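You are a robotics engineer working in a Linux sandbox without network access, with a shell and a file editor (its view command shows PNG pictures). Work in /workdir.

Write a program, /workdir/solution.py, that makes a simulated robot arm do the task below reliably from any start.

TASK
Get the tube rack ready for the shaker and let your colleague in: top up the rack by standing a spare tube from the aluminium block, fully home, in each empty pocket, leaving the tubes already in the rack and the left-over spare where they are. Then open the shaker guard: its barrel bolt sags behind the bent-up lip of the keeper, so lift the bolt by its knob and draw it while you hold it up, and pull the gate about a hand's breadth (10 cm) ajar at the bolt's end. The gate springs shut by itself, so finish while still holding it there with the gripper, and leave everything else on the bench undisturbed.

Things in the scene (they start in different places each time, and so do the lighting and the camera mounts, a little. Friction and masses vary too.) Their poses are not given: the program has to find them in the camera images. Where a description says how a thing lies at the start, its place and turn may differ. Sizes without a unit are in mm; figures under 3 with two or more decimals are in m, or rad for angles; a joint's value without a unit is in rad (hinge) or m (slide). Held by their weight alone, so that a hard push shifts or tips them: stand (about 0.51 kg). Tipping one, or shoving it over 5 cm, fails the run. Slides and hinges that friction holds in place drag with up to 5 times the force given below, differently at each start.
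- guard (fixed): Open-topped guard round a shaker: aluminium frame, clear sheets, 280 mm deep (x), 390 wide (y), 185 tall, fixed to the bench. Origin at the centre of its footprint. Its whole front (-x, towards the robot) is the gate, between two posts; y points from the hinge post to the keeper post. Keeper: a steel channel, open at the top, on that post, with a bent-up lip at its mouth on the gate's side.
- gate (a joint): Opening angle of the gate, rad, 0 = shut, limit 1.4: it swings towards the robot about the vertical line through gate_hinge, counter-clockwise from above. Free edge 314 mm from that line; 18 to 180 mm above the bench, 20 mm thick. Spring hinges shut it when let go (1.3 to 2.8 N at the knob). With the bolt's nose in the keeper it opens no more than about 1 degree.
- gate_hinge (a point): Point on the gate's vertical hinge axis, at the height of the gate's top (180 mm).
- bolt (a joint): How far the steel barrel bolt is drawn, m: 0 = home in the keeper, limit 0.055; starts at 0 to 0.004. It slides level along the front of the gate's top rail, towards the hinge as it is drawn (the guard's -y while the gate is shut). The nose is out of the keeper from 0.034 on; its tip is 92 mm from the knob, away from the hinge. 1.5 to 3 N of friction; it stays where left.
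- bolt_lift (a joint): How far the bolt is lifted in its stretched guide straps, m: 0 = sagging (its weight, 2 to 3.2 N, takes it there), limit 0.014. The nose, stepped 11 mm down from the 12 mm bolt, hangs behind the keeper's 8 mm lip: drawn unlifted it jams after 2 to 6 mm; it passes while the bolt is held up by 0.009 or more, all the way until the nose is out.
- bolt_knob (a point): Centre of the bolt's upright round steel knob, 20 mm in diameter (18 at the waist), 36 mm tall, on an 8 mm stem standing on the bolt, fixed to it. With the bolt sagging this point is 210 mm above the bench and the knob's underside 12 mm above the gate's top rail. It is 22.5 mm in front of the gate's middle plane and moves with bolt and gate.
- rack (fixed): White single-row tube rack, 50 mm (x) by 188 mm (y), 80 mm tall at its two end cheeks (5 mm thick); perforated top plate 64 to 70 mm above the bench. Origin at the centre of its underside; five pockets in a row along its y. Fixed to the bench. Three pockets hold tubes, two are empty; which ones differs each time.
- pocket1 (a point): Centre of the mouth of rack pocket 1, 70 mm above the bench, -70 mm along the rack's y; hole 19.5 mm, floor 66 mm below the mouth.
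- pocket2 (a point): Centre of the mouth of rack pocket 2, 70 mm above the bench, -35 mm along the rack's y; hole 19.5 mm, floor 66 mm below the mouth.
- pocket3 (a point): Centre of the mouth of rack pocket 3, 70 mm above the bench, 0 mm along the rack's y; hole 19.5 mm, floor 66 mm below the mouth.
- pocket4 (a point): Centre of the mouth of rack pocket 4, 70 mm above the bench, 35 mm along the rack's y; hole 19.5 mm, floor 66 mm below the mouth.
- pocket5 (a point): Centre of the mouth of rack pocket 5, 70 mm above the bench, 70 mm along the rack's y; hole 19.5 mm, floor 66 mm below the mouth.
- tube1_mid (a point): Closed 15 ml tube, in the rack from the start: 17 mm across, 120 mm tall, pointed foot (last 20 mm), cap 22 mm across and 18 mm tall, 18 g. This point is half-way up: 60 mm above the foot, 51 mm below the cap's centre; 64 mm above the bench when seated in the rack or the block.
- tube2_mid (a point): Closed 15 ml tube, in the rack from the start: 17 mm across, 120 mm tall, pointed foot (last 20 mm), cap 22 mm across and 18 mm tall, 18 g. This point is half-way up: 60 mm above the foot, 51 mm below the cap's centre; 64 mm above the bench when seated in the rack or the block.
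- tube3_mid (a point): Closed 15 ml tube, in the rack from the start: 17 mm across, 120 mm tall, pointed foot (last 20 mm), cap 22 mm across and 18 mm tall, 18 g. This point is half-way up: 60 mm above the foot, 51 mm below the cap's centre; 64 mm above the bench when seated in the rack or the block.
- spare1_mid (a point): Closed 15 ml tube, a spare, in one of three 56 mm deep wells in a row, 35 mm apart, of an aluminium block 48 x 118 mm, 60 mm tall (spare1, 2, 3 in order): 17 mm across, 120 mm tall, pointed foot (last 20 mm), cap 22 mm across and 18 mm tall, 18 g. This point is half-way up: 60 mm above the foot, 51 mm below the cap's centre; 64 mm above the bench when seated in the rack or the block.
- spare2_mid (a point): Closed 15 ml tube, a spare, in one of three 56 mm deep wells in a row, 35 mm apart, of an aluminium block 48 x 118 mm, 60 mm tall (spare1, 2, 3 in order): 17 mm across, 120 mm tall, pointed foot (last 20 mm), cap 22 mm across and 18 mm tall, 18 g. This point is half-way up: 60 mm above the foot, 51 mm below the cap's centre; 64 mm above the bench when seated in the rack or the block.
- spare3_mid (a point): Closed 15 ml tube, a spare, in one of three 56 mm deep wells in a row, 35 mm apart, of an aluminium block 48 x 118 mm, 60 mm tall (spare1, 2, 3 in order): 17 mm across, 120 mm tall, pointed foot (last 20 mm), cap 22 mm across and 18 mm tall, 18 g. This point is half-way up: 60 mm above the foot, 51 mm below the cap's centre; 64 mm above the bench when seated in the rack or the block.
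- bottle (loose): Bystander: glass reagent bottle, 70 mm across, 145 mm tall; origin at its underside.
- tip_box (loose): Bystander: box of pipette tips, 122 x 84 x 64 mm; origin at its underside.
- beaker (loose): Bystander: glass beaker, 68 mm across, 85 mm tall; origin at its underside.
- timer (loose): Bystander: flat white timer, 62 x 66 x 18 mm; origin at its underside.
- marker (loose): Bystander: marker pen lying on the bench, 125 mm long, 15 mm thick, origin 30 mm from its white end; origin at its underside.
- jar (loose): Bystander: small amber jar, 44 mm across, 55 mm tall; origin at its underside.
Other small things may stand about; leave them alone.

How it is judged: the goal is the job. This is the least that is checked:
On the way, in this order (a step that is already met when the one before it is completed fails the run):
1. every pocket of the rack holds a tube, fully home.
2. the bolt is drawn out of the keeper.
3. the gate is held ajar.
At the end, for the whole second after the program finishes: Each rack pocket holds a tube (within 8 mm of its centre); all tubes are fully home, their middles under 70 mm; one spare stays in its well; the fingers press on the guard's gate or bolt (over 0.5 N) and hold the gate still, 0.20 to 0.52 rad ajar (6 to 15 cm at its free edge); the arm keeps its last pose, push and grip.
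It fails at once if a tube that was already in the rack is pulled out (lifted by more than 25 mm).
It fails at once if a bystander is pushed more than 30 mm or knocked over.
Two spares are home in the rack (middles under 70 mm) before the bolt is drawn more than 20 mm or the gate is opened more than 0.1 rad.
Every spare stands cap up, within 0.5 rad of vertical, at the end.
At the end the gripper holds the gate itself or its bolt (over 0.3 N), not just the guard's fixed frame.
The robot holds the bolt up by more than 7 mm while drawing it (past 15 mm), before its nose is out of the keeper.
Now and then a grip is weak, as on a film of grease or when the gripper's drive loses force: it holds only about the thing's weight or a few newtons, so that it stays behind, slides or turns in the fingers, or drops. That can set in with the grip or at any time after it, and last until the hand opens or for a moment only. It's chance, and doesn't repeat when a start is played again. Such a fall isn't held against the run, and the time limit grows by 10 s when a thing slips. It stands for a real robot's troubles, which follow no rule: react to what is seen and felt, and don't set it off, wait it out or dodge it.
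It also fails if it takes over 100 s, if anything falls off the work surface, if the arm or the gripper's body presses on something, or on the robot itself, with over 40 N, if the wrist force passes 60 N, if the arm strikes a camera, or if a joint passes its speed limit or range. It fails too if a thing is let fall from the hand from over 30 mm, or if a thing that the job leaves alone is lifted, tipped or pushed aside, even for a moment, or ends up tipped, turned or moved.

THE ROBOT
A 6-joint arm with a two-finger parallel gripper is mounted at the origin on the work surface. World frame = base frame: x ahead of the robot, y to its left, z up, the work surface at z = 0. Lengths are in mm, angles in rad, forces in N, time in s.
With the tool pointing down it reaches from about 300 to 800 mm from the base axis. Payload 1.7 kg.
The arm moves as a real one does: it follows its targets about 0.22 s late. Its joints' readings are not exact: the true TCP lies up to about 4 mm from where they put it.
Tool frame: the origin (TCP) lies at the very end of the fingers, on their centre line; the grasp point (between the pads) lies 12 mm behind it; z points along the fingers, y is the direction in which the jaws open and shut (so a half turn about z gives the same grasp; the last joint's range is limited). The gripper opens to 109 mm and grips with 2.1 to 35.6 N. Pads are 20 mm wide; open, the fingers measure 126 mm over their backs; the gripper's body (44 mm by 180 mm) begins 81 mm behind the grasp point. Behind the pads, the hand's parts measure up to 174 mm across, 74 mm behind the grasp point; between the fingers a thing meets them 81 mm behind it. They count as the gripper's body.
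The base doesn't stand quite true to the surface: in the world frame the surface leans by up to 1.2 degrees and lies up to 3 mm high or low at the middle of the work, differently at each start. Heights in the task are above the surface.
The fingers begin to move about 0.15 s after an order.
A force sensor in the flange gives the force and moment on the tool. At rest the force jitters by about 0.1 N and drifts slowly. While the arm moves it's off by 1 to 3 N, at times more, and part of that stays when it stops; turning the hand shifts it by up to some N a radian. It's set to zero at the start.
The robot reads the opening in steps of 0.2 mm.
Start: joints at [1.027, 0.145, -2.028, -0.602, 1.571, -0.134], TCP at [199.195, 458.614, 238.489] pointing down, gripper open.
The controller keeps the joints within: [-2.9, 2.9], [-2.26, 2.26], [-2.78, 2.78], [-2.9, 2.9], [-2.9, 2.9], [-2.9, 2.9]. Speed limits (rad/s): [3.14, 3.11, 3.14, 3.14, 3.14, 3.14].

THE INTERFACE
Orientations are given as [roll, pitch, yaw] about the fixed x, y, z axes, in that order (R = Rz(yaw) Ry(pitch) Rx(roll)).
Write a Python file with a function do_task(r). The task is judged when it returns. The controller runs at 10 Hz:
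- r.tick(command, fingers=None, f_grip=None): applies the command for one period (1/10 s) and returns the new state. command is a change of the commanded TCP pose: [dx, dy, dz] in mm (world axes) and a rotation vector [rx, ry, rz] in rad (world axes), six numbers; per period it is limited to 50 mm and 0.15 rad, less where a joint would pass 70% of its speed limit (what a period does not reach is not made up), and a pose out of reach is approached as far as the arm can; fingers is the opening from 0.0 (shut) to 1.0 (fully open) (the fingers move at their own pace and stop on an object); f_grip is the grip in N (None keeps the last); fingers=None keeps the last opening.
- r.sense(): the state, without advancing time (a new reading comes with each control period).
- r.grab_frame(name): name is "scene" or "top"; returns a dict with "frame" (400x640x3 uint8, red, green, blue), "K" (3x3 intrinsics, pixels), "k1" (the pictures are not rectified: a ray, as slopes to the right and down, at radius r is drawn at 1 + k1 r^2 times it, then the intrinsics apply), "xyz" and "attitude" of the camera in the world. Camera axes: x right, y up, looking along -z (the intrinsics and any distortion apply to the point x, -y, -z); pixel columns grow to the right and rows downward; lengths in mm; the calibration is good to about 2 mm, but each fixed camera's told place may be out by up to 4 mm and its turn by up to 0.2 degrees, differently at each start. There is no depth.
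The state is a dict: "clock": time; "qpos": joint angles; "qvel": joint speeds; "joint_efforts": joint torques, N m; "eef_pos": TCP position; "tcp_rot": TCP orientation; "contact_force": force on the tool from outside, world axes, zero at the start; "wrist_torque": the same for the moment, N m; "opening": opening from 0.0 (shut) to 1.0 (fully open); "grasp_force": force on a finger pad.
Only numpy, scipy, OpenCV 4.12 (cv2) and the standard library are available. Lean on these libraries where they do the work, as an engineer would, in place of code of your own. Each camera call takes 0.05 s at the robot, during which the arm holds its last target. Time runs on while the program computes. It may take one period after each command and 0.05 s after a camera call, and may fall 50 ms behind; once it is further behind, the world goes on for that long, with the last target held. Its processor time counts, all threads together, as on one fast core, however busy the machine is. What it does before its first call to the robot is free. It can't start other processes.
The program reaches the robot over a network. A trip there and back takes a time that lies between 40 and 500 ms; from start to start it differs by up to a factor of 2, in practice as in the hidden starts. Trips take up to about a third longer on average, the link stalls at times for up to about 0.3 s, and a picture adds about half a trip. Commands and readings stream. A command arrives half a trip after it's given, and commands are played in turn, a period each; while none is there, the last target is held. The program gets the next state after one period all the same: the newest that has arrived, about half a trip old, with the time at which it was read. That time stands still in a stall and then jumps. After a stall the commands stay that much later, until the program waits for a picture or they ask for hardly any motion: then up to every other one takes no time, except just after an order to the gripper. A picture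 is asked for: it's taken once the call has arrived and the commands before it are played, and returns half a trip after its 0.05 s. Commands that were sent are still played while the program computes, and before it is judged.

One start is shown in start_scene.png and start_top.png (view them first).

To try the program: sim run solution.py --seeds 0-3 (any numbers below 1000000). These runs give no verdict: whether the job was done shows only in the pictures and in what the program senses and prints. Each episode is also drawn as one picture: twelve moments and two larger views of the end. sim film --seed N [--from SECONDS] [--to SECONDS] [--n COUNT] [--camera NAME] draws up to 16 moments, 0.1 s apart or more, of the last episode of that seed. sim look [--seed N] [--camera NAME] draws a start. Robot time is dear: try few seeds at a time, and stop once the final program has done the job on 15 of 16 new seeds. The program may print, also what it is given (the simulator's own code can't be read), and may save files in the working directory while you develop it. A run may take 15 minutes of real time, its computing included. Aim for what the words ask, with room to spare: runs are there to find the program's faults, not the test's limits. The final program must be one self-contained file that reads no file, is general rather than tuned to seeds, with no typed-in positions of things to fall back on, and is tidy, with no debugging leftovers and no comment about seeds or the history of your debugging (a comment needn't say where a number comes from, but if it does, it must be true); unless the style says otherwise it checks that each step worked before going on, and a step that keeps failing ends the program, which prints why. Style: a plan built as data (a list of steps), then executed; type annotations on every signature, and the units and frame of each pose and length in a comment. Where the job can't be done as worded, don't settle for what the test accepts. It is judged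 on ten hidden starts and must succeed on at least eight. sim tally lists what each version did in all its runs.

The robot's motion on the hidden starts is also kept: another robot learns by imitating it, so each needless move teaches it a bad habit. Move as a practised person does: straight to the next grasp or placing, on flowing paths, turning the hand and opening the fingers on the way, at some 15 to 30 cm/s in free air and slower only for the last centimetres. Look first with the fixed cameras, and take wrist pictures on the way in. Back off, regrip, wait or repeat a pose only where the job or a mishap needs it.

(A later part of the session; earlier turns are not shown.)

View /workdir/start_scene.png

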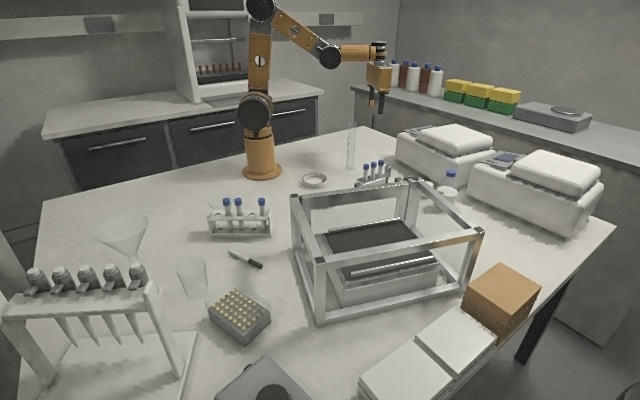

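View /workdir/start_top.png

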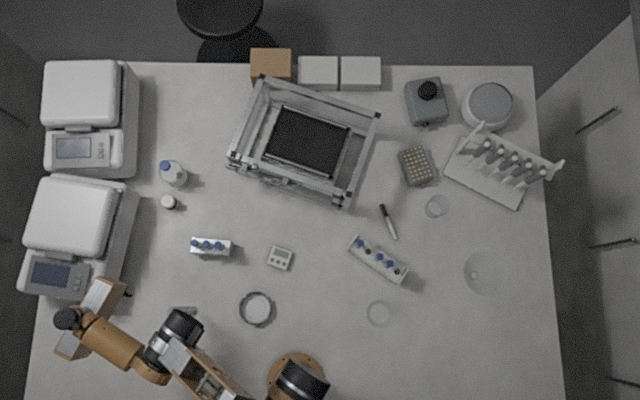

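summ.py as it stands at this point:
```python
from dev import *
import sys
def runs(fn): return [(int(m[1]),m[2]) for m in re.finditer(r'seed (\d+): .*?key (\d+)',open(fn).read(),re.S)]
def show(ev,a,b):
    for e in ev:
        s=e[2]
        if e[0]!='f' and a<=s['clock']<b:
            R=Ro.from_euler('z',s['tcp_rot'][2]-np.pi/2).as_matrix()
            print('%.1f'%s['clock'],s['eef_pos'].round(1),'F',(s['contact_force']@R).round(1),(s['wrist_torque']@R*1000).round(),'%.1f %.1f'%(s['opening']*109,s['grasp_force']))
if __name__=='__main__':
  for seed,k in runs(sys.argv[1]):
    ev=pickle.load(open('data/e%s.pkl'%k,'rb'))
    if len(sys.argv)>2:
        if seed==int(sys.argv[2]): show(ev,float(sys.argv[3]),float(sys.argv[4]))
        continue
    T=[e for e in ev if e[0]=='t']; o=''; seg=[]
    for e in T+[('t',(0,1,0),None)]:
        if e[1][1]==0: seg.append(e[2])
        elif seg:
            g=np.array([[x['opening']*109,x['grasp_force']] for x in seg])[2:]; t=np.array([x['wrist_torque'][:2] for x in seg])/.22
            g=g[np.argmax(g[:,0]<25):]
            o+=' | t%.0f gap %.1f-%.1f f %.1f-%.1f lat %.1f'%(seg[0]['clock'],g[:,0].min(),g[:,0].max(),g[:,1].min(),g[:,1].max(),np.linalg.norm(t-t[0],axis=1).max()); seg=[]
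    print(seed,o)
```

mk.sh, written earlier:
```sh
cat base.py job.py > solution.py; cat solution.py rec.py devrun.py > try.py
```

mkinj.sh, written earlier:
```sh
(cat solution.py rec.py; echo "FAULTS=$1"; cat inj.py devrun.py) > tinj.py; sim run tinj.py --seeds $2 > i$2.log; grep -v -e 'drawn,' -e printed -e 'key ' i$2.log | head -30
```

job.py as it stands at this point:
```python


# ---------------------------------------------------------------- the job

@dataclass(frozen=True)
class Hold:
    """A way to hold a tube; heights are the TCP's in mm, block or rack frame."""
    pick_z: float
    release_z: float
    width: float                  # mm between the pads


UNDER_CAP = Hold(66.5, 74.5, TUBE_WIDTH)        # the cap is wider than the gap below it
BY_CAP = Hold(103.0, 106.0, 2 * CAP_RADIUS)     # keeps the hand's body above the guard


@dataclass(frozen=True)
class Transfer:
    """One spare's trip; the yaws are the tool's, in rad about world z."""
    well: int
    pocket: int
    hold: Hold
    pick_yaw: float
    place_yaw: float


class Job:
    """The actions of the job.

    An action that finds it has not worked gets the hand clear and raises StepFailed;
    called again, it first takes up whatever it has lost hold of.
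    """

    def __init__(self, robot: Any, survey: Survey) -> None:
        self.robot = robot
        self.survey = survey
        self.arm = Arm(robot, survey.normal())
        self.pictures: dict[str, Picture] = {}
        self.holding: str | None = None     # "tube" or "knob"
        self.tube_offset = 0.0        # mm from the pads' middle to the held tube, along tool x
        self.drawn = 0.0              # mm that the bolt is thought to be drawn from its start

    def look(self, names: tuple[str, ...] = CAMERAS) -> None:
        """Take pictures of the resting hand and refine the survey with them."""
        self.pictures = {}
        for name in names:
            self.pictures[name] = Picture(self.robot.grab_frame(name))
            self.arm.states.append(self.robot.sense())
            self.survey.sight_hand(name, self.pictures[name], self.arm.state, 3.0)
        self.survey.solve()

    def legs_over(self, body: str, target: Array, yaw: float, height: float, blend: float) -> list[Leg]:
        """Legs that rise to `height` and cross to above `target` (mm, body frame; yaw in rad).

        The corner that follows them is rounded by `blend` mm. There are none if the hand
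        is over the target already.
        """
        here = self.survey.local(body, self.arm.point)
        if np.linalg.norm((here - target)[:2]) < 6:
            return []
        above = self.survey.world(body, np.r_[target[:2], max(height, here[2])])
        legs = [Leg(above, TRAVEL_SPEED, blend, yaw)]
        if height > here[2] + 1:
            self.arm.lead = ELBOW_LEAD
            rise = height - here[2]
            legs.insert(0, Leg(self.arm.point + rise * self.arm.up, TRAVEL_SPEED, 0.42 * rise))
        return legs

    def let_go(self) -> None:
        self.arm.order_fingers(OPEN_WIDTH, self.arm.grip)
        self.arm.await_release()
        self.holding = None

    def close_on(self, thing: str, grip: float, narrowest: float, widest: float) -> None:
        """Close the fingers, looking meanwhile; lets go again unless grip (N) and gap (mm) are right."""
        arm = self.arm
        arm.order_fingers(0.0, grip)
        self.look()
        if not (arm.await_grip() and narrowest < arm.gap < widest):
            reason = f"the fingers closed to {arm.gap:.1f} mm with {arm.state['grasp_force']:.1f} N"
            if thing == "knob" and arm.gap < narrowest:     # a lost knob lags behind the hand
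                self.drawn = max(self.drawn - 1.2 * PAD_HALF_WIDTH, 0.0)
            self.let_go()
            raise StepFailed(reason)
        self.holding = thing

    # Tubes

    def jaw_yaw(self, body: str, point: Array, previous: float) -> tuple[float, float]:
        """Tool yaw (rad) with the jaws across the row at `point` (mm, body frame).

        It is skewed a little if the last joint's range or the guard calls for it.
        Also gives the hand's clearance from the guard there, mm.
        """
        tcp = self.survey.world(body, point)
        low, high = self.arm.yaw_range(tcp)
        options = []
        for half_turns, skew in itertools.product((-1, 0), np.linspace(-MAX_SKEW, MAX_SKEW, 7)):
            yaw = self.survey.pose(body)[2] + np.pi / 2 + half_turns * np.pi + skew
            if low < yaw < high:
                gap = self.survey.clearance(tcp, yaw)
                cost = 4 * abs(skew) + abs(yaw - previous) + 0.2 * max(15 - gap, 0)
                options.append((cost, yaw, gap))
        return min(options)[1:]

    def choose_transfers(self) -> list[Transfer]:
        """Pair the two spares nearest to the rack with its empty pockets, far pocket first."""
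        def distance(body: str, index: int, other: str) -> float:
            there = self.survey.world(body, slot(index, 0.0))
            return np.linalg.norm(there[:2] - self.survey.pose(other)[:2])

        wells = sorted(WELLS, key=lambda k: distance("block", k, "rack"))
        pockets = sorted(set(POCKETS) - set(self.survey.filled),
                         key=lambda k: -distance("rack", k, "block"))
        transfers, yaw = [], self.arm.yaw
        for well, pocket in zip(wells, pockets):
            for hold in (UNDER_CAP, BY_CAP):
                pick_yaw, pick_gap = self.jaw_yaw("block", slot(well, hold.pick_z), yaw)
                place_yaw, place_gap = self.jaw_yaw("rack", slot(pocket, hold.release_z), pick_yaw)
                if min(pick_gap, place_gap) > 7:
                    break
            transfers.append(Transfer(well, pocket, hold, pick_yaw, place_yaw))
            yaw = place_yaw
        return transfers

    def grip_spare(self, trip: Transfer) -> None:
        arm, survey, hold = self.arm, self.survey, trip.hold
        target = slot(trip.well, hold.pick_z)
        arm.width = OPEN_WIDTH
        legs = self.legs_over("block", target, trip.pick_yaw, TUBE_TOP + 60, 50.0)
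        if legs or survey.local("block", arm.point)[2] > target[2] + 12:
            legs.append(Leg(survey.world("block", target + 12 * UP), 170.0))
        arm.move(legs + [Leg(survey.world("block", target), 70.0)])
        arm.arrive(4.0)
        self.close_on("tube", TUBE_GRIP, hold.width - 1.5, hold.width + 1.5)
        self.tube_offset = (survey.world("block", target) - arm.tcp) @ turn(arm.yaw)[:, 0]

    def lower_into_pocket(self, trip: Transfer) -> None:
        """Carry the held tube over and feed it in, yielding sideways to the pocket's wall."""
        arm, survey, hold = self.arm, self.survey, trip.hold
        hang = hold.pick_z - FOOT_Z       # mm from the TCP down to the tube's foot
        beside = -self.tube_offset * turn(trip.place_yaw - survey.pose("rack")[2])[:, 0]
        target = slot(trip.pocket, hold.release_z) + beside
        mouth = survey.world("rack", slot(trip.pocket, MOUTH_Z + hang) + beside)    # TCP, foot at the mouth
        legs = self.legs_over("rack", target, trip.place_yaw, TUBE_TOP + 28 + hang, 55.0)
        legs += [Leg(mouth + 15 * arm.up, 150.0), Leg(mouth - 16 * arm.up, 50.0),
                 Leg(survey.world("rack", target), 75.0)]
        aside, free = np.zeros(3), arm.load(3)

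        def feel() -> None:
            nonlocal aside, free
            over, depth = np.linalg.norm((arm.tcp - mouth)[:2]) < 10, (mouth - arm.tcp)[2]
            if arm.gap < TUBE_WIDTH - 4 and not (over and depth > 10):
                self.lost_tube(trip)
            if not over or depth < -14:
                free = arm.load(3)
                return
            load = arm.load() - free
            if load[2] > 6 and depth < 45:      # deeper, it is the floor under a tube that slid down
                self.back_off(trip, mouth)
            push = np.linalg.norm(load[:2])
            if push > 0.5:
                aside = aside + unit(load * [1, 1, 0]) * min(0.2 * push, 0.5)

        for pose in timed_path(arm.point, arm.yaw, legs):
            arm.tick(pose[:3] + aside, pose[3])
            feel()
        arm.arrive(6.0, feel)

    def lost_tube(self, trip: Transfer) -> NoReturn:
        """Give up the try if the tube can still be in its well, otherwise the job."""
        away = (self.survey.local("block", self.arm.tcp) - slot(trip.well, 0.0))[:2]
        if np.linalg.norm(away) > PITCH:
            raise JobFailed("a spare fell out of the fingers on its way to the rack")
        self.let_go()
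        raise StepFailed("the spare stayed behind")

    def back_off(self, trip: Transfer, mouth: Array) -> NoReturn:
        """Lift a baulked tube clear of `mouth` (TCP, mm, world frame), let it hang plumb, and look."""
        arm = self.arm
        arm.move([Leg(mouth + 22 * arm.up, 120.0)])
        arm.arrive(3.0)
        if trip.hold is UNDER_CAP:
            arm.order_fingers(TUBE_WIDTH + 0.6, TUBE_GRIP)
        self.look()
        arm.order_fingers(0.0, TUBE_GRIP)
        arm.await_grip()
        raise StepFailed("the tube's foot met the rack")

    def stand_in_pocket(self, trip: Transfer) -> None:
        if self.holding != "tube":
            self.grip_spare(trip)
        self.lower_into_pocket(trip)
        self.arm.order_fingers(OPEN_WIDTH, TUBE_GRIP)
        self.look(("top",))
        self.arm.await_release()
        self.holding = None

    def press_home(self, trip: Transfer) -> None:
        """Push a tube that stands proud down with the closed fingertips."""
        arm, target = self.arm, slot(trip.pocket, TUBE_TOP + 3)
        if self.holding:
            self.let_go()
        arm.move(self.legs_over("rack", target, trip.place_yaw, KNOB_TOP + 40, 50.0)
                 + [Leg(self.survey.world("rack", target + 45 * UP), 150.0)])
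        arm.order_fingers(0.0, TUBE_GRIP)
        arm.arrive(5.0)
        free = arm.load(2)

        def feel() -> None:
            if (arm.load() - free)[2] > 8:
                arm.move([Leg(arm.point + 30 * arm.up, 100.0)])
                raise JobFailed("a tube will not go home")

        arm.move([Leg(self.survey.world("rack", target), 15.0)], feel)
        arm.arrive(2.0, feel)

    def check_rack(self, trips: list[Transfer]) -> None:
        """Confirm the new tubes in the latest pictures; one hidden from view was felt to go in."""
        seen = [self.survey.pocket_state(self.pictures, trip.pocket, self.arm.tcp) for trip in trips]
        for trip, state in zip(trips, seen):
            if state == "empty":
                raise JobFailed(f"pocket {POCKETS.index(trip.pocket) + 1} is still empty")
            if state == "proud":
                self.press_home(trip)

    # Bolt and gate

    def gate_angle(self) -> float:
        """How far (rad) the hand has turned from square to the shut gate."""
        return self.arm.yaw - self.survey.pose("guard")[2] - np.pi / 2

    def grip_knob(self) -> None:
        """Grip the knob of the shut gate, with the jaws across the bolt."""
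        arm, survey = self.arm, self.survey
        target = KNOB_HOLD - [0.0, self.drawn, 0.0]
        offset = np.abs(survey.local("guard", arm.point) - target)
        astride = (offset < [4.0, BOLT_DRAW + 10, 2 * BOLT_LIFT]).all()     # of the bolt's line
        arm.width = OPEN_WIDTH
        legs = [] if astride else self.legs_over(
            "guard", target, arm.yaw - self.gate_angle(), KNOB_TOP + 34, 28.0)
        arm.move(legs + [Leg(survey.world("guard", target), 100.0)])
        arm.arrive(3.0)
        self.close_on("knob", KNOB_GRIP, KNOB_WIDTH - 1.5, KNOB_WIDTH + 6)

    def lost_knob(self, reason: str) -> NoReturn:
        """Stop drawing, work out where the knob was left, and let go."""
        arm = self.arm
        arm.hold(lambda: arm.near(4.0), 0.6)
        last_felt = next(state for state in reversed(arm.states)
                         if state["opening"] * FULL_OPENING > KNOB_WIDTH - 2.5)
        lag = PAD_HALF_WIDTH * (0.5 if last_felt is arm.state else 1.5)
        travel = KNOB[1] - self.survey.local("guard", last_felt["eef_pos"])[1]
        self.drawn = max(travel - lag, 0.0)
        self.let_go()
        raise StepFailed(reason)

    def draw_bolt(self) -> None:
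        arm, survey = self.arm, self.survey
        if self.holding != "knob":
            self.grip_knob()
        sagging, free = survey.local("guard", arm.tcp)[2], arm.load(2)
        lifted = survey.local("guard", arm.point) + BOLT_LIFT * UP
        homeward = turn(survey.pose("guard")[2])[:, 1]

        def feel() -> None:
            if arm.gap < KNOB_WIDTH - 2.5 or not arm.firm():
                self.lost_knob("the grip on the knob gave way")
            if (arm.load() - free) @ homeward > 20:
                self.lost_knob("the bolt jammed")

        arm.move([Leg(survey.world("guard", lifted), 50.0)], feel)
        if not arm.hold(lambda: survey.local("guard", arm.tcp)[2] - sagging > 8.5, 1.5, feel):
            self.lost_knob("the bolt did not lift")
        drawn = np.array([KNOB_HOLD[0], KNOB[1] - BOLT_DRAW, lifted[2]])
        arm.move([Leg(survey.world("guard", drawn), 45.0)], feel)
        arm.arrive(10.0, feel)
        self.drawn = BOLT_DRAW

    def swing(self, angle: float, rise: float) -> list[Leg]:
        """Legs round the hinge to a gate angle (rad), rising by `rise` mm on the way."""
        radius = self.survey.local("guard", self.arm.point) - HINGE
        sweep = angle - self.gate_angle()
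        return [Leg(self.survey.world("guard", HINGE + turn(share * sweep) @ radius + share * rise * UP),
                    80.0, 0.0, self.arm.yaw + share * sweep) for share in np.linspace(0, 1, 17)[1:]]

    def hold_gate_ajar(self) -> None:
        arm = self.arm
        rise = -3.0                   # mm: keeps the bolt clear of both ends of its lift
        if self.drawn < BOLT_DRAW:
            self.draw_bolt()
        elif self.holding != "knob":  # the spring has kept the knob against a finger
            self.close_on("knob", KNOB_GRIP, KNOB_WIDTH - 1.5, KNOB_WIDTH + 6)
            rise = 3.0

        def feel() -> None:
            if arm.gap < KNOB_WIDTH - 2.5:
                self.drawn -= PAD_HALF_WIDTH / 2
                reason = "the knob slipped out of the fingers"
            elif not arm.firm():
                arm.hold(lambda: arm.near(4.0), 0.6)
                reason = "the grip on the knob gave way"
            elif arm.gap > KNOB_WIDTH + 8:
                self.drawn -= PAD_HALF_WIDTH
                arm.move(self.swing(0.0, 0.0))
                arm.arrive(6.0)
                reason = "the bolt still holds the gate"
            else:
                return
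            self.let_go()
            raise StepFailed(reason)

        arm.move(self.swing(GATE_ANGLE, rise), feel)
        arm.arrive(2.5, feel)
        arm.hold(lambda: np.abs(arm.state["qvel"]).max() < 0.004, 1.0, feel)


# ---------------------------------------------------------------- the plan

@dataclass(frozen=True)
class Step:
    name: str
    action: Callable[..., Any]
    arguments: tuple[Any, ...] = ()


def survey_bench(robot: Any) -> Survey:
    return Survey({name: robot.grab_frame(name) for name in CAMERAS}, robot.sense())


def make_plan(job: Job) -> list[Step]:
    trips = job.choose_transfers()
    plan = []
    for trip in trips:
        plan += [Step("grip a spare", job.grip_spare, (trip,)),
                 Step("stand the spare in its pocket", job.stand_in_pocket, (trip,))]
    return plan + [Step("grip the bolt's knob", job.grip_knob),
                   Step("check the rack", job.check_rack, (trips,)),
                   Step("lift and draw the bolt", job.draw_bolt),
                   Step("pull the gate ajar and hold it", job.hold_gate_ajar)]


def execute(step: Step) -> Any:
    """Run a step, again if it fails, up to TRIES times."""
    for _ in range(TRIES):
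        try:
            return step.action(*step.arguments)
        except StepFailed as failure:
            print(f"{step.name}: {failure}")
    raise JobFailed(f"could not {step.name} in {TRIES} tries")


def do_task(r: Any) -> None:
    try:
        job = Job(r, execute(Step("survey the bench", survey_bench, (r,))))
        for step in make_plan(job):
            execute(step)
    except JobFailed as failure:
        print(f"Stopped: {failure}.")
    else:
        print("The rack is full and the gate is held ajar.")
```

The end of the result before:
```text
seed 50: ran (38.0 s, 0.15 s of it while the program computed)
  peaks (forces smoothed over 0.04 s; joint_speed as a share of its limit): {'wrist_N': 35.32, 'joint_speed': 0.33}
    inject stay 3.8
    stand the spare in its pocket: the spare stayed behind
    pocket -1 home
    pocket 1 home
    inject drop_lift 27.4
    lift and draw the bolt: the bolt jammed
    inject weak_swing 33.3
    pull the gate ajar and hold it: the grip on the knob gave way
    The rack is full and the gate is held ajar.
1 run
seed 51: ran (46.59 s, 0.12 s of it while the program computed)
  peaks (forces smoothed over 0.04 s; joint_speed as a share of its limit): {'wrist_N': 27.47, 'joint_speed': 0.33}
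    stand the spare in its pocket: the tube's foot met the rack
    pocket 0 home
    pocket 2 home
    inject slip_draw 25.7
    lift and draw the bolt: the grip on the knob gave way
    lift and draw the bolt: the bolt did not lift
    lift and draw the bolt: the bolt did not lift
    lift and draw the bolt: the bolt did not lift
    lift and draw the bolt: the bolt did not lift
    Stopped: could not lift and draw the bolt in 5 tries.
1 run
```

```bash
cd /workdir; python3 summ.py i51.log 51 25 33; echo; python3 summ.py i51.log 51 6.8 13.5 | awk 'NR%2'; echo; python3 summ.py i50.log 50 27 38 | awk 'NR%2'
```

```text
25.0 [648.4 116.8 199.1] F [ 1.2  2.2 -3. ] [ 272. -734.  182.] 19.8 18.2
25.1 [648.8 116.8 202.9] F [ 1.5  2.1 -2.7] [ 374. -692.  130.] 19.8 18.1
25.2 [649.6 116.9 206.9] F [ 1.9  1.2 -2.8] [  30. -534.   55.] 19.8 18.0
25.3 [649.7 116.9 208.7] F [ 1.7  0.1 -2. ] [ 133. -455.   17.] 19.8 18.0
25.4 [649.8 116.9 209.1] F [ 1.5  0.7 -2.5] [ 130. -445.   19.] 19.8 18.0
25.5 [649.8 116.9 209.3] F [ 1.7  0.2 -2.7] [ 124. -440.   25.] 19.8 18.0
25.6 [649.9 116.9 209.5] F [ 1.   0.7 -2.2] [  98. -442.   29.] 19.8 18.0
25.7 [649.9 116.9 210.1] F [ 1.8  0.8 -2.5] [  11. -382.   15.] 19.8 18.0
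25.8 [650.3 116.  211.5] F [ 0.4  5.6 -2.8] [ 940. -149. -101.] 19.8 18.0
25.9 [650.2 112.3 211.9] F [ 0.6  5.8 -2.3] [ 899. -172. -104.] 19.8 18.0
26.0 [649.5 107.4 211.6] F [ 1.5  5.6 -3. ] [ 914. -238.  -77.] 19.8 18.0
26.1 [649.  102.5 211.4] F [ 0.2  1.3 -0.6] [  47. -101.   13.] 20.6 0.2
26.2 [649.   96.8 211.6] F [0.9 1.4 1.3] [  84. -114.    8.] 21.0 0.3
26.3 [648.6  92.3 211.1] F [0.1 1.6 1.4] [-41. -18.  16.] 21.0 0.0
26.4 [648.   86.3 210.5] F [ 0.3 -0.4  0.5] [  4. -14.   5.] 21.0 0.0
26.5 [647.7  82.1 210.3] F [0.1 1.  0.9] [-24.  -2.  17.] 21.0 0.0
26.6 [647.4  77.6 210.3] F [0.7 0.3 0.1] [-35.  21.  -4.] 15.6 0.0
26.7 [647.2  73.8 210.3] F [-0.   0.3  1. ] [-19.  -8.   6.] 3.1 0.0
26.8 [647.1  71.7 210.3] F [-0.2  1.   0.9] [-42. -39.  26.] 0.5 0.0
26.9 [647.   70.8 210.3] F [-0.2  0.8  0.7] [-17. -19.  24.] 0.5 0.0
27.0 [647.   70.6 210.2] F [-0.2  0.9  0.5] [-38. -22.  16.] 0.5 0.0
27.1 [646.9  70.5 210.2] F [0.1 0.8 0.5] [-43. -20.  13.] 0.5 0.0
27.2 [646.9  70.4 210.2] F [-0.3  0.6  0.7] [-28. -12.   8.] 5.7 0.0
27.3 [646.9  70.3 210.2] F [0.  1.1 0.5] [-30. -10.  12.] 20.1 0.0
27.4 [646.9  70.3 210.2] F [0.2 1.  0.2] [-42.   4.  11.] 31.7 0.0
27.5 [646.9  70.3 210.2] F [0.  1.1 0.4] [-43.  -0.  23.] 39.4 0.0
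27.6 [646.9  70.3 210.3] F [0.1 0.8 0.4] [-36.  -2.  19.] 39.9 0.0
27.7 [647.   70.3 210.3] F [0.2 1.  0.5] [-35.  -4.   8.] 40.0 0.0
27.8 [647.2  70.3 210.5] F [0.  0.9 0.5] [-35.  -3.   9.] 40.0 0.0
27.9 [647.9  72.4 211.1] F [ 1.2 -0.   0.6] [-61.  43. -12.] 40.0 0.0
28.0 [648.   80.2 207.7] F [ 0.3 -0.1  1.6] [-1.  8.  2.] 40.0 0.0
28.1 [647.6  87.2 202.6] F [ 0.1 -0.4  0.4] [ 20. -35.   5.] 40.0 0.0
28.2 [647.2  93.  198.3] F [ 0.6 -0.2  1. ] [49. -6. -5.] 40.0 0.0
28.3 [647.3  95.8 196.6] F [-0.5  0.3  0.8] [ 19. -13.   8.] 40.0 0.0
28.4 [648.2  96.6 197.3] F [0.3 0.1 0.8] [ 42. -12. -13.] 40.0 0.0
28.7 [648.8  97.1 197.8] F [ 0.3 -0.   1. ] [ 26.   5. -10.] 35.7 0.0
29.0 [649.3  97.1 197.9] F [ 0.7  0.4 -0.3] [-193. -329.   13.] 19.6 18.0
29.1 [649.3  97.1 197.9] F [ 0.8  0.2 -0.7] [-168. -295.    6.] 19.6 18.0
29.2 [649.3  97.1 197.9] F [ 0.   0.2 -0.3] [-170. -298.    9.] 19.6 18.0
29.3 [649.4  97.1 198. ] F [ 0.7  0.3 -3.1] [-164. -345.   19.] 19.6 18.0
29.4 [649.5  97.2 198.6] F [ 1.  -0.5 -3.3] [-114. -460.  -12.] 19.6 18.0
29.5 [649.   97.1 200.6] F [ 2.3  0.2 -3.3] [  19. -464.  -14.] 19.6 18.1
29.6 [649.3  97.2 204.5] F [ 2.1 -0.7 -2.5] [-297. -454.  -28.] 19.6 18.0
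29.7 [647.4  97.1 204.8] F [  2.9  -1.1 -14.5] [-251. -700.  102.] 19.6 18.1
29.8 [647.1  97.1 204.9] F [  2.6  -0.7 -16.4] [-225. -705.  107.] 19.6 18.1
29.8 [646.9  97.1 204.9] F [  1.9  -0.8 -19.8] [-225. -770.  130.] 19.6 18.1
30.0 [646.6  97.1 205. ] F [  2.6  -0.4 -24. ] [-226. -744.  133.] 19.8 18.1
30.1 [646.5  97.1 205.1] F [  2.3  -0.3 -26.5] [-236. -723.  116.] 19.8 18.1
30.2 [646.5  97.1 205.1] F [  2.5  -0.1 -26.7] [-238. -709.  108.] 19.8 18.1
30.3 [646.5  97.1 205.1] F [  2.4  -0.5 -27.1] [-240. -717.  117.] 19.8 18.1
30.4 [646.5  97.1 205.1] F [  2.2  -0.1 -26.9] [-244. -714.  117.] 19.8 18.1
30.5 [646.5  97.1 205.1] F [  2.1  -0.5 -26.8] [-238. -718.  112.] 19.8 18.1
30.5 [646.5  97.1 205.1] F [  2.6  -0.2 -26.8] [-245. -713.  123.] 19.8 18.1
30.7 [646.5  97.1 205.1] F [  2.6  -0.5 -26.7] [-244. -719.  114.] 19.8 18.1
30.8 [646.5  97.1 205.1] F [  2.5  -0.4 -26.7] [-238. -715.  112.] 19.8 18.1
30.9 [646.6  97.1 205.1] F [  2.4  -0.2 -26.8] [-245. -721.  121.] 19.8 18.1
30.9 [646.5  97.1 205.1] F [  2.4  -0.1 -26.7] [-250. -714.  116.] 19.8 18.1
31.1 [646.5  97.1 205.1] F [  2.4  -0.3 -26.5] [-242. -713.  126.] 19.8 18.1
31.1 [646.5  97.1 205.1] F [  2.2  -0.3 -26.8] [-240. -714.  121.] 19.8 18.1
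31.3 [646.5  97.1 205.1] F [  2.3  -0.6 -26.8] [-243. -708.  117.] 19.8 18.1
31.4 [646.5  97.1 205.1] F [  2.3  -0.1 -26.6] [-236. -718.  123.] 19.8 18.1
31.4 [646.5  97.1 205.1] F [  2.3  -0.2 -26.8] [-244. -718.  117.] 19.8 18.1
31.6 [646.5  97.1 205.1] F [  2.6   0.  -26.9] [-239. -719.  116.] 19.8 18.1
31.7 [646.5  97.1 205.1] F [  2.1  -0.2 -26.7] [-253. -719.  128.] 19.8 18.1
31.8 [650.1  97.9 212.1] F [0.4 0.8 1.4] [-32. -23.   9.] 28.3 0.0
31.9 [651.7  98.1 216.5] F [-0.3 -0.1  0.3] [2. 9. 2.] 38.5 0.0
32.0 [651.7  98.2 216.6] F [-0.1  0.3  0.6] [ -5. -18.  10.] 39.9 0.0
32.0 [651.9  98.2 216.8] F [0.1 0.4 0.1] [-19.  19.  -0.] 40.0 0.0
32.1 [653.   98.7 217.8] F [-0.5  0.6  1. ] [-29. -27.  30.] 40.0 0.0
32.3 [652.3 100.5 211.7] F [1.1 0.7 0.8] [  5.  35. -11.] 40.0 0.0
32.4 [650.4 101.8 203.3] F [-0.2  1.   0.4] [-6. -8. 16.] 40.0 0.0
32.5 [649.9 102.2 199.9] F [0.3 0.6 1.1] [ 16.   8. -13.] 40.0 0.0
32.6 [649.9 102.4 198.9] F [0.2 0.5 1. ] [ 0. -2. -2.] 40.0 0.0
32.7 [649.8 102.4 198.6] F [0.4 0.2 0.9] [14. -1. -4.] 40.0 0.0
32.9 [649.5 102.3 197.9] F [0.6 0.4 0.8] [ 25.  16. -11.] 34.7 0.0

6.8 [468.  -84.5 182.1] F [-0.9  0.8  1.3] [-50. -44.  27.] 16.8 5.9
7.0 [466.7 -90.9 153. ] F [0.1 0.3 1.1] [ 25. -32.  11.] 16.8 5.9
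7.3 [467.1 -92.  139.6] F [-0.2  1.1  0.7] [-24. -12.  14.] 16.8 5.9
7.5 [469.4 -92.8 131.2] F [-1.5 -0.1 14.3] [ 24. 268.  -2.] 17.0 6.0
7.6 [469.7 -93.  122.3] F [-1.6  0.8 13.6] [-32. 370.  14.] 17.2 6.0
7.8 [468.6 -92.7 113.9] F [-0.9  0.4 11. ] [ 24. 333.  -5.] 16.8 6.0
8.1 [463.6 -90.9 120.9] F [-0.8  0.6 -0.4] [-37. -15.  19.] 16.8 6.0
8.3 [464.9 -91.4 141.7] F [ 0.3  0.  -0.1] [-38.  15.   1.] 16.8 6.0
8.4 [465.5 -91.5 150.4] F [-0.6  0.8 -0.7] [-62.  -9.  18.] 16.8 6.0
8.8 [465.9 -91.6 152.7] F [ 0.4 -0.1  0.7] [2. 4. 0.] 17.5 0.0
9.2 [466.  -91.6 153.1] F [ 0.2 -0.   0.2] [ 2. 12. -2.] 17.7 0.4
9.4 [466.3 -91.7 153.4] F [-0.3  0.2 -0.1] [ 0. -9.  7.] 16.8 5.9
9.6 [466.3 -91.7 153.4] F [-0.4  0.2 -0.1] [  3. -20.  11.] 16.8 5.8
9.8 [468.1 -92.2 158.3] F [ 0.4  0.3 -0. ] [-17. -14.   7.] 16.8 5.8
10.0 [468.9 -92.5 181.4] F [ 0.3 -0.3  0.2] [-6. 10. -7.] 16.8 5.8
10.2 [469.2 -92.2 206. ] F [0.1 0.1 0.4] [-44.  18.  10.] 16.8 5.8
10.4 [470.  -83.7 210.6] F [-0.3  0.7  0.7] [34.  7.  5.] 16.8 5.8
10.6 [471.1 -79.6 195.3] F [-0.5  0.4  1.5] [ 31. -43.   9.] 16.8 5.8
10.8 [470.7 -79.  165.8] F [-0.6  0.2  0.7] [  3. -18.   1.] 16.8 5.8
11.0 [470.  -78.7 146.7] F [ 0.9  0.9 -0.3] [-23.  34.   0.] 16.8 5.8
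11.2 [470.  -78.8 135.5] F [0.3 0.5 1. ] [ 11.  15. -11.] 16.8 5.8
11.4 [469.6 -78.6 125. ] F [0.4 1.1 0.4] [ -4. -11.  18.] 16.8 5.8
11.6 [469.8 -78.8 115.1] F [0.1 0.8 1.3] [-161. -132.   19.] 16.8 5.8
11.8 [469.7 -78.8 101.5] F [ 0.4 -0.2  1. ] [-174. -264.   -5.] 16.8 5.8
12.0 [469.8 -78.9  86.4] F [ 1.1 -0.8  1.5] [-225. -296.    5.] 16.8 5.8
12.2 [469.8 -78.9  75.7] F [ 2.2 -1.2  1.8] [-346. -461.    7.] 16.8 5.8
12.5 [469.9 -78.9  72.9] F [ 0.5 -0.2  0.4] [17.  4. -7.] 21.1 0.0
12.7 [469.5 -78.8  72.2] F [-0.5  0.1  1.1] [ 35. -33.  11.] 39.4 0.0
12.9 [469.5 -79.1  72.2] F [-0.2  0.4  0.6] [ 1. -9. 15.] 40.0 0.0
13.1 [470.5 -79.4  85.1] F [0.8 0.1 0.3] [-3. 11. -6.] 40.0 0.0
13.3 [471.6 -79.8 118.6] F [-0.3  0.4  0.5] [ -8. -20.  -1.] 40.0 0.0

27.1 [634.3 144.1 200.2] F [ 2.3 -2.5  0.5] [-198. -279.  102.] 19.8 18.0
27.3 [634.3 144.1 200.2] F [ 1.9 -2.4  0.2] [-239. -273.  108.] 19.8 18.0
27.4 [634.1 144.1 200.1] F [ 2.3 -3.1  3.3] [-259. -316.  138.] 19.8 18.0
27.7 [633.6 144.2 206.4] F [ 2.4 -1.8 -2.8] [ -60. -493.   99.] 20.6 1.3
27.9 [634.1 144.3 210.7] F [ 1.4 -1.7 -1.6] [ -91. -254.   88.] 21.5 0.6
28.1 [634.1 144.3 211.1] F [ 3.2 -2.4 -1.9] [-142. -513.   96.] 21.0 1.2
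28.2 [634.7 141.4 211.9] F [ 1.7  3.6 -3.3] [ 895. -112.  -32.] 19.6 18.0
28.4 [635.4 139.1 212.6] F [ 4.5 28.4 -6.9] [5725. -853.    3.] 19.6 18.0
28.7 [636.  133.9 213. ] F [ 3.  33.8 -2.8] [6671. -558.  -21.] 19.6 18.0
28.9 [637.8 119.5 213.3] F [ 0.5 -0.9 -0.6] [-70. -14.  62.] 5.5 0.0
29.0 [637.9 113.9 212.3] F [ 0.5 -1.8 -0.3] [-66. -44.  58.] 0.5 0.0
29.3 [637.5 113.8 211.6] F [-0.1 -1.8 -0.5] [-85. -17.  97.] 1.0 0.0
29.4 [637.5 113.9 211.6] F [-0.3 -2.  -0.3] [-92. -18. 105.] 23.9 0.0
29.6 [637.6 113.9 211.6] F [-0.2 -1.7 -0.8] [-85. -23.  82.] 39.7 0.0
29.9 [637.7 113.9 211.6] F [ 0.1 -1.6 -0.2] [-80. -16.  75.] 40.0 0.0
30.1 [637.6 120.3 211.2] F [-0.  -2.7  0.2] [-140.  -21.  130.] 40.0 0.0
30.2 [635.2 135.7 203.5] F [-0.4 -3.5 -0.2] [-119.   -9.  149.] 40.0 0.0
30.4 [634.2 143.1 199.8] F [ 0.8 -1.8 -0. ] [-77. -52. 115.] 40.0 0.0
30.8 [634.2 144.1 199.6] F [ 0.2 -2.6  0.4] [-128.  -11.  131.] 35.7 0.0
31.1 [634.3 144.2 199.5] F [ 2.  -3.2  0.3] [-184. -259.  151.] 19.8 18.0
31.3 [634.3 144.2 199.5] F [ 2.  -2.7  0.4] [-186. -268.  141.] 19.8 18.0
31.5 [632.8 144.  200.9] F [ 2.7 -2.2 -3.9] [-114. -807.  268.] 19.8 18.1
31.7 [634.  144.1 208.5] F [ 1.8 -2.7 -2.2] [-183. -425.  166.] 19.8 18.0
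31.9 [634.1 144.1 210.2] F [ 1.5 -2.7 -2.6] [-230. -368.  148.] 19.8 18.0
32.1 [634.1 144.1 210.8] F [ 1.5 -0.6 -3.1] [ 243. -292.  125.] 19.8 18.0
32.3 [635.9 137.  212.3] F [-1.1  2.8 -2.2] [816. 217. -65.] 19.8 18.0
32.5 [636.7 126.  211.7] F [ 1.2  4.4 -2.1] [ 869. -194.    6.] 19.8 18.0
32.7 [636.9 115.9 210.5] F [ 2.4  3.7 -2.9] [ 864. -457.  139.] 19.8 18.0
32.9 [637.9 106.9 210.3] F [ 2.1  3.9 -2.1] [ 852. -410.  151.] 19.8 18.0
33.1 [638.8  99.9 210.4] F [ 1.6  3.7 -2.4] [ 849. -383.  122.] 19.8 18.0
33.3 [635.9  97.4 210.1] F [ 2.   2.5 -1.8] [ 794. -398.   99.] 19.8 18.0
33.5 [624.8  94.1 210. ] F [ 3.   0.7 -1.9] [ 430. -511.  101.] 19.9 2.1
33.7 [610.5  89.3 210.1] F [ 3.3 -1.7 -1.8] [-145. -488.  140.] 19.9 2.1
33.9 [601.9  86.  210.3] F [ 2.3 -5.  -2.2] [-737. -436.   85.] 19.9 2.1
34.1 [600.1  86.  209.4] F [ 3.  -5.8 -2.3] [-748. -504.  105.] 19.9 2.1
34.3 [599.6  87.  209.3] F [ 3.2 -2.  -1.5] [  31. -552.  152.] 29.5 1.3
34.7 [599.5  86.9 209.3] F [ 2.4 -1.2 -1.2] [  64. -414.  126.] 37.4 0.9
35.0 [599.5  86.5 209.4] F [ 2.  -3.3 -1.7] [-363. -411.   64.] 19.8 18.0
35.2 [599.2  86.4 209.3] F [ 3.  -5.6 -1. ] [-779. -461.   52.] 19.8 18.0
35.4 [591.5  85.7 209.6] F [ 1.4 -7.4 -2.3] [-996. -452.  -57.] 19.8 18.0
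35.6 [580.8  81.3 211.6] F [ 1.7 -7.5 -2.8] [-998. -386.  -81.] 19.8 18.0
35.8 [576.1  78.6 212.4] F [ 1.6 -2.6 -2.1] [-147. -293.  -79.] 19.8 18.0
36.0 [575.2  78.  212. ] F [ 1.8 -0.  -2. ] [ 362. -268.  -72.] 19.8 18.0
36.2 [574.9  77.8 211.9] F [ 1.2  1.8 -2. ] [ 746. -227.  -31.] 19.8 18.0
```

```bash
cd /workdir; python3 - <<'E'
s=open('job.py').read()
def rep(a,b):
    global s
    assert s.count(a)==1,(a,s.count(a)); s=s.replace(a,b)
a=s.index("    def draw_bolt"); b=s.index("    def swing")
s=s[:a]+'''    def feel_bolt(self) -> None:
        """Stop if the grip on the knob fails or the bolt resists more than friction can."""
        arm = self.arm
        if arm.gap < KNOB_WIDTH - 2.5 or not arm.firm():
            self.lost_knob("the grip on the knob gave way")
        if (arm.load() - self.unloaded) @ turn(self.survey.pose("guard")[2])[:, 1] > 20:
            self.lost_knob("the bolt jammed")

    def lift_bolt(self) -> float:
        """Lift the held bolt; gives the TCP height at which to draw it (mm, guard frame).

        A bolt left part drawn rests on the keeper's lip, and so meets its top stop early.
        """
        arm, survey = self.arm, self.survey
        start = survey.local("guard", arm.tcp)[2]
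        lifted = survey.local("guard", arm.point) + BOLT_LIFT * UP

        def risen() -> float:
            return survey.local("guard", arm.tcp)[2] - start

        def at_stop() -> bool:
            return risen() > 3 and (self.unloaded - arm.load())[2] > 10

        arm.move([Leg(survey.world("guard", lifted), 20.0 if self.drawn else 50.0)], self.feel_bolt)
        if not arm.hold(lambda: risen() > 8.5 or at_stop(), 1.5, self.feel_bolt):
            self.lost_knob("the bolt did not lift")
        return start + risen() - 3.0 if at_stop() else lifted[2]

    def draw_bolt(self) -> None:
        arm, survey = self.arm, self.survey
        if self.holding != "knob":
            self.grip_knob()
        height = self.lift_bolt()
        level = np.r_[survey.local("guard", arm.point)[:2], height]
        drawn = np.array([KNOB_HOLD[0], KNOB[1] - BOLT_DRAW, height])
        arm.move([Leg(survey.world("guard", point), 45.0) for point in (level, drawn)], self.feel_bolt)
        arm.arrive(10.0, self.feel_bolt)
        self.drawn = BOLT_DRAW

'''+s[b:]
rep('''        arm = self.arm
        arm.order_fingers(0.0, grip)
''','''        arm = self.arm
        self.unloaded = arm.load(2)
        arm.order_fingers(0.0, grip)
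''')
rep('''        self.tube_offset = 0.0 ''','''        self.unloaded = np.zeros(3)   # N, world axes: the load read just before the last grip
        self.tube_offset = 0.0 ''')
open('job.py','w').write(s)
E
sh mk.sh; sh mkinj.sh "['slip_draw','weak_end']" 51; sh mkinj.sh "['sag','proud','weak_draw']" 52; sh mkinj.sh "['short']" 53
```

```text
seed 51: ran (31.21 s, 0.13 s of it while the program computed)
  peaks (forces smoothed over 0.04 s; joint_speed as a share of its limit): {'wrist_N': 28.6, 'joint_speed': 0.33}
    pocket 0 home
    pocket 2 home
    inject slip_draw 21.4
    lift and draw the bolt: the grip on the knob gave way
    inject weak_end 27.6
    pull the gate ajar and hold it: the grip on the knob gave way
    The rack is full and the gate is held ajar.
1 run
seed 52: ran (53.58 s, 0.13 s of it while the program computed)
  peaks (forces smoothed over 0.04 s; joint_speed as a share of its limit): {'wrist_N': 26.83, 'joint_speed': 0.35}
    inject sag 4.6
    pocket -1 proud
    pocket 2 home
    inject weak_draw 34.7
    lift and draw the bolt: the grip on the knob gave way
    pull the gate ajar and hold it: the arm is held off its target
    pull the gate ajar and hold it: the arm is held off its target
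    pull the gate ajar and hold it: the arm is held off its target
    pull the gate ajar and hold it: the arm is held off its target
    pull the gate ajar and hold it: the arm is held off its target
    Stopped: could not pull the gate ajar and hold it in 5 tries.
1 run
seed 53: ran (32.22 s, 0.14 s of it while the program computed)
  peaks (forces smoothed over 0.04 s; joint_speed as a share of its limit): {'wrist_N': 41.66, 'joint_speed': 0.37}
    pocket -2 home
    pocket 1 home
    pull the gate ajar and hold it: the bolt still holds the gate
    The rack is full and the gate is held ajar.
1 run
```

```bash
cd /workdir; python3 summ.py i52.log 52 34.3 45 | awk 'NR%2'; echo;  python3 summ.py i53.log 53 22 33 | awk 'NR%2';  python3 summ.py i52.log 52 6.8 8.8
```

```text
34.3 [643.3 248.2 210.3] F [ 2.4 -2.8 -4. ] [-495. -426.   87.] 19.8 18.0
34.5 [643.5 248.1 210.9] F [ 2.5 -4.2 -4.2] [-657. -422.   71.] 19.8 18.0
34.7 [643.6 248.1 213.3] F [ 1.6  5.2 -3.1] [ 929. -197.   28.] 19.8 18.0
34.9 [641.1 239.2 212.5] F [ 1.6  4.3 -3.7] [ 884. -296.  105.] 19.8 18.0
35.1 [640.1 229.1 212.2] F [ 0.4  4.  -1.1] [ 722. -169.  -27.] 19.9 2.2
35.3 [638.4 218.3 212. ] F [-0.3  0.2 -0.3] [ 5. -4. -7.] 4.3 0.0
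35.5 [637.7 214.5 211.9] F [ 0.1 -0.4 -0.2] [-12.  -1.   4.] 0.5 0.0
35.7 [637.3 214.1 211.5] F [0.4 0.3 0. ] [  8. -17.   0.] 0.5 0.0
35.9 [637.2 214.1 211.5] F [ 0.5 -0.1  0.3] [  1. -13.   6.] 13.7 0.0
36.1 [637.2 214.1 211.5] F [ 0.4 -0.   0. ] [ -5. -16.  -6.] 39.0 0.0
36.3 [637.2 214.1 211.5] F [ 0.2  0.2 -0. ] [-7. -5. -8.] 40.0 0.0
36.5 [637.5 215.4 211.2] F [ 0.5 -0.2 -0.5] [-41. -27.  -4.] 40.0 0.0
36.7 [640.1 228.5 204.6] F [ 0.7  0.1 -0.4] [ 17. -18.   4.] 40.0 0.0
36.9 [641.2 237.4 199.5] F [ 0.6 -0.5 -0.2] [-0. -7. 13.] 40.0 0.0
37.4 [642.1 239.4 199.7] F [ 0.5 -0.4  0.3] [-17.  -1.  -1.] 34.7 0.0
37.7 [642.3 239.4 199.6] F [ 1.1 -1.8  0.4] [-229. -239.   30.] 19.8 18.0
37.9 [642.3 239.5 199.6] F [ 0.5 -2.1 -0.5] [-296. -138.   33.] 19.8 18.0
38.1 [642.7 239.4 200.2] F [ 1.5 -4.  -3.4] [-730. -248.  -21.] 19.8 18.0
38.3 [642.3 239.4 202.3] F [ 1.2 -1.7 -4. ] [-315. -373.   17.] 19.8 18.0
38.3 [642.3 239.4 203.6] F [ 1.3 -2.6 -4. ] [-369. -373.   15.] 19.8 18.0
38.7 [640.1 239.5 206.5] F [  2.3   1.6 -19.4] [ 486. -647.  189.] 19.8 18.0
38.9 [639.9 239.5 206.7] F [  2.3   2.9 -26.9] [ 728. -575.  151.] 19.8 18.0
39.0 [639.9 239.5 206.7] F [  2.1   3.3 -26.6] [ 734. -578.  162.] 19.8 18.0
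39.3 [641.1 239.1 206.5] F [  1.1   4.9 -13.3] [949.  -2. -26.] 19.8 18.0
39.5 [640.3 229.8 206.5] F [ 1.   4.6 -9.9] [869. 186. -78.] 19.8 18.0
39.7 [639.1 219.8 206.3] F [-0.8  4.6 -5.3] [ 878.  374. -129.] 19.8 18.1
39.9 [637.4 210.7 206.1] F [ 0.4  5.1 -2.5] [ 876.  361. -128.] 19.8 18.1
40.1 [635.8 203.8 204.9] F [ 0.8  4.6 -2.7] [863. 141. -81.] 19.8 18.0
40.3 [634.3 202.5 204. ] F [ 1.5  3.9 -3.1] [880.  -7. -91.] 19.8 18.0
40.5 [624.8 201.  203.2] F [ 1.9  4.7 -3. ] [ 864.  -56. -104.] 19.8 18.0
40.7 [610.5 201.  203. ] F [ 3.5 -2.7 -2.6] [-273. -184.  -73.] 19.8 18.0
40.9 [598.3 200.3 202.6] F [ 2.8 -3.5 -3.4] [-634. -237.  -88.] 19.8 18.0
41.1 [581.  198.5 202. ] F [ 3.1 -4.8 -3. ] [-833. -262.  -90.] 19.8 18.0
41.3 [571.  197.4 202. ] F [ 2.7 -5.5 -3.4] [-836. -243.  -52.] 19.8 18.0
41.5 [568.8 197.1 201.8] F [ 3.2 -5.1 -2.3] [-843. -252.  -92.] 19.8 18.0
41.6 [568.5 197.  201.7] F [ 3.2 -5.6 -2.8] [-840. -258.  -99.] 19.8 18.0
41.9 [568.4 197.  201.7] F [ 2.8 -5.6 -2.9] [-850. -253.  -80.] 19.8 18.0
42.0 [568.4 197.  201.7] F [ 3.  -5.2 -3. ] [-851. -264.  -91.] 19.8 18.0
42.3 [568.4 197.  201.6] F [ 2.9 -5.4 -3. ] [-845. -260.  -89.] 19.8 18.0
42.5 [568.4 197.  201.7] F [ 2.9 -5.5 -3.2] [-830. -261.  -90.] 19.8 18.0
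42.7 [568.4 197.  201.7] F [ 3.2 -5.5 -3.2] [-828. -259.  -91.] 19.8 18.0
42.9 [568.4 197.  201.6] F [ 3.1 -5.6 -3.1] [-839. -280. -101.] 19.8 18.0
43.1 [568.4 197.  201.7] F [ 3.2 -5.6 -2.8] [-839. -269.  -93.] 19.8 18.0
43.3 [568.4 197.  201.7] F [ 2.7 -5.6 -3.5] [-831. -234. -107.] 19.8 18.0
43.5 [568.5 197.  201.4] F [ 2.9 -5.3 -3.5] [-822. -123. -105.] 19.8 18.1
43.7 [568.5 197.  201.4] F [ 2.8 -5.4 -3.3] [-832.  -80. -113.] 19.8 18.1
43.9 [568.5 197.  201.4] F [ 2.8 -5.2 -3.5] [-831.  -74. -121.] 19.8 18.1
44.1 [568.5 197.  201.4] F [ 2.6 -5.4 -3.3] [-829.  -75. -122.] 19.8 18.1
44.3 [568.5 197.  201.4] F [ 2.5 -5.3 -3.3] [-828.  -69. -122.] 19.8 18.1
44.5 [568.5 197.  201.4] F [ 2.6 -5.3 -3. ] [-819.  -82. -113.] 19.8 18.1
44.7 [568.5 197.  201.4] F [ 2.7 -5.4 -3.3] [-823.  -83. -125.] 19.8 18.1
44.9 [568.5 197.  201.4] F [ 2.6 -5.4 -3.2] [-830.  -73. -115.] 19.8 18.1

22.0 [609.3  89.5 202. ] F [ 1.4 -0.2 -3.3] [  98. -579.  184.] 19.8 18.1
22.2 [610.4  89.6 209.1] F [ 1.  -0.9 -2.9] [ -44. -418.   92.] 19.8 18.0
22.4 [610.7  89.6 212.1] F [ 1.6 -0.4 -3.1] [ -83. -316.   42.] 19.8 18.0
22.6 [610.8  89.6 212.6] F [ 1.  -0.5 -3.1] [ -78. -279.   48.] 19.8 18.0
22.8 [611.2  88.1 214.4] F [ 1.3  2.9 -3.4] [501. -30. -92.] 19.8 18.0
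23.0 [609.4  78.3 213.6] F [ 0.6  2.4 -2. ] [ 485. -258.   26.] 19.8 18.0
23.2 [608.2  68.7 213. ] F [ 1.4  2.5 -2.9] [ 469. -320.   28.] 19.8 18.0
23.4 [607.7  63.8 213. ] F [ 1.1  2.5 -3. ] [ 462. -282.   40.] 19.8 18.0
23.6 [606.2  63.3 212.9] F [ 1.6  2.3 -3. ] [ 461. -320.  -24.] 19.8 18.0
23.8 [598.8  62.6 215.8] F [ 37.8   4.6 -15.4] [  928. -6570.    41.] 29.3 18.1
24.0 [583.6  62.  215.8] F [ 35.7  -0.9 -13.5] [  -59. -6310.   -42.] 60.2 18.1
24.2 [575.9  61.1 215.9] F [ 35.1  -3.8 -15.1] [ -458. -6130.   -93.] 75.6 18.1
24.4 [582.8  61.2 215.9] F [ 35.4   1.9 -20.3] [  505. -6075.    69.] 61.4 18.2
24.6 [596.   61.1 215.9] F [ 34.5   3.9 -19. ] [  880. -6337.    87.] 34.7 18.2
24.8 [603.7  60.9 213.7] F [ 2.4 -0.7 -2.3] [-104. -357.  264.] 19.8 18.0
25.0 [607.   60.9 213.8] F [ 2.  -0.7 -2.4] [-181. -551.  298.] 19.8 18.0
25.2 [607.8  61.4 212.5] F [-0.3 -0.3  1. ] [18. 26. 12.] 28.3 0.0
25.4 [607.9  62.1 212. ] F [-0.2 -1.1  1.2] [25. 19. 43.] 39.7 0.0
25.6 [607.7  62.7 210.2] F [-0.1 -0.1  1.4] [17. 20. 13.] 40.0 0.0
25.8 [608.1  62.8 203.7] F [ 0.3 -0.4  0.8] [25. 21.  8.] 40.0 0.0
26.0 [607.7  62.8 201.2] F [-0.6 -0.2  1.4] [24. 41. 11.] 40.0 0.0
26.6 [607.8  62.8 201. ] F [ 0.2 -1.1  2.7] [-158.  -79.   31.] 19.8 18.0
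26.8 [607.8  62.8 201. ] F [ 0.2 -0.8  2.6] [-162.  -80.   28.] 19.8 18.0
27.0 [607.8  62.7 201. ] F [ 0.2 -1.   2.5] [-162.  -82.   41.] 19.8 18.0
27.2 [607.2  62.8 201. ] F [ 2.2 -1.4 -0.5] [ -61. -585.   97.] 19.8 18.0
27.4 [606.8  62.8 205.5] F [ 1.5 -0.9 -3.1] [ -51. -561.  183.] 19.8 18.0
27.6 [605.6  62.8 208. ] F [  2.5  -1.  -13.3] [ -18. -702.  207.] 19.8 18.0
27.8 [605.3  62.9 208.1] F [  2.1  -1.  -20.9] [  21. -657.  175.] 19.8 18.0
28.0 [605.3  62.9 208.1] F [  1.6  -0.9 -22.4] [   4. -623.  184.] 19.8 18.0
28.2 [606.   62.9 208.2] F [  0.5   1.5 -25.1] [ 498. -200.   61.] 19.8 18.0
28.4 [607.1  56.2 208.1] F [ -0.7   2.7 -15.7] [ 500.  163. -185.] 19.8 18.0
28.6 [607.3  47.5 208.1] F [-7.   2.3 -5.6] [ 458. 1384. -195.] 19.8 18.0
28.8 [606.7  44.8 208.1] F [-3.5  2.4 -7.2] [ 463.  924. -239.] 19.8 18.1
29.0 [600.4  44.  208.2] F [ 0.2  0.9 -4.5] [ 499.  176. -236.] 19.8 18.1
29.2 [586.6  43.4 208.4] F [ 1.4  0.1 -2.7] [ 262.  168. -215.] 19.8 18.1
29.4 [571.9  41.9 208.1] F [ 0.3 -0.8 -1. ] [ -98.  173. -258.] 19.8 18.1
29.6 [557.1  39.5 207.8] F [ 1.4 -3.7 -1.5] [-391.   83. -214.] 19.8 18.1
29.8 [544.6  37.2 207.5] F [ 1.1 -3.  -1.7] [-377.   93. -194.] 19.8 18.1
30.0 [539.9  36.9 205.2] F [ 1.5 -3.2 -2.7] [-422. -203. -130.] 19.8 18.0
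30.2 [538.8  37.2 204. ] F [ 1.  -3.6 -2.3] [-434. -324.  -85.] 19.8 18.0
6.9 [ 476.1 -195.4  178.8] F [ 0.6 -0.4 -0.4] [-60. -37.  26.] 16.8 6.0
7.0 [ 476.8 -198.9  164.9] F [ 0.8 -1.1 -0.7] [-37. -26.  24.] 16.8 6.0
7.1 [ 476.7 -200.2  153.5] F [ 0.4 -1.  -0.8] [-28. -15.  11.] 16.8 6.0
7.2 [ 476.9 -201.1  146.5] F [ 0.7 -0.4 -0.5] [-31.  -5.  10.] 16.8 6.0
7.3 [ 477.  -201.9  140.3] F [ 0.9 -0.3  0.2] [ -9. -18.   3.] 16.8 6.0
7.4 [ 476.7 -202.3  134.7] F [ 0.5 -0.8 -0.1] [-25. -12.   2.] 16.8 6.0
7.5 [ 476.5 -202.6  129.2] F [ 0.1 -0.1 -0. ] [-20. -10.  10.] 16.8 6.0
7.6 [ 476.3 -202.7  123.9] F [ 0.8  0.3 -0.8] [ -0. -21. -12.] 16.8 6.0
7.7 [ 476.3 -202.9  118.6] F [-0.1 -0.   0.1] [-1. -7. -2.] 16.8 6.0
7.8 [ 476.3 -202.9  111.6] F [0.6 0.2 0.2] [  5. -14.  -2.] 16.8 6.0
7.9 [ 476.1 -202.8  105.6] F [ 0.3 -0.6 -1. ] [-22. -11.   6.] 16.8 6.0
8.0 [ 476.  -202.8   96.9] F [ 1.1  0.1 -0.8] [ 8. -4. -6.] 16.8 6.0
8.1 [ 475.9 -202.8   90.1] F [ 0.8 -0.5  0.6] [-25. -10.  17.] 16.8 6.0
8.2 [ 475.7 -202.7   82.5] F [ 1.3 -0.4 -1.3] [-19. -20.  11.] 16.8 6.0
8.3 [ 475.5 -202.5   79.2] F [ 0.6 -0.4 -0.6] [-11. -22.   1.] 16.8 6.0
8.4 [ 475.5 -202.6   75.7] F [-0.1  0.3 -0.7] [ -5. -13. -13.] 16.8 6.0
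8.6 [ 476.  -202.8   75.4] F [ 0.7 -0.3 -0.5] [-15. -15.   0.] 20.3 0.1
8.8 [ 476.  -202.8   75.2] F [ 0.6  0.3 -0.2] [  5. -19.  -1.] 34.8 0.0
```

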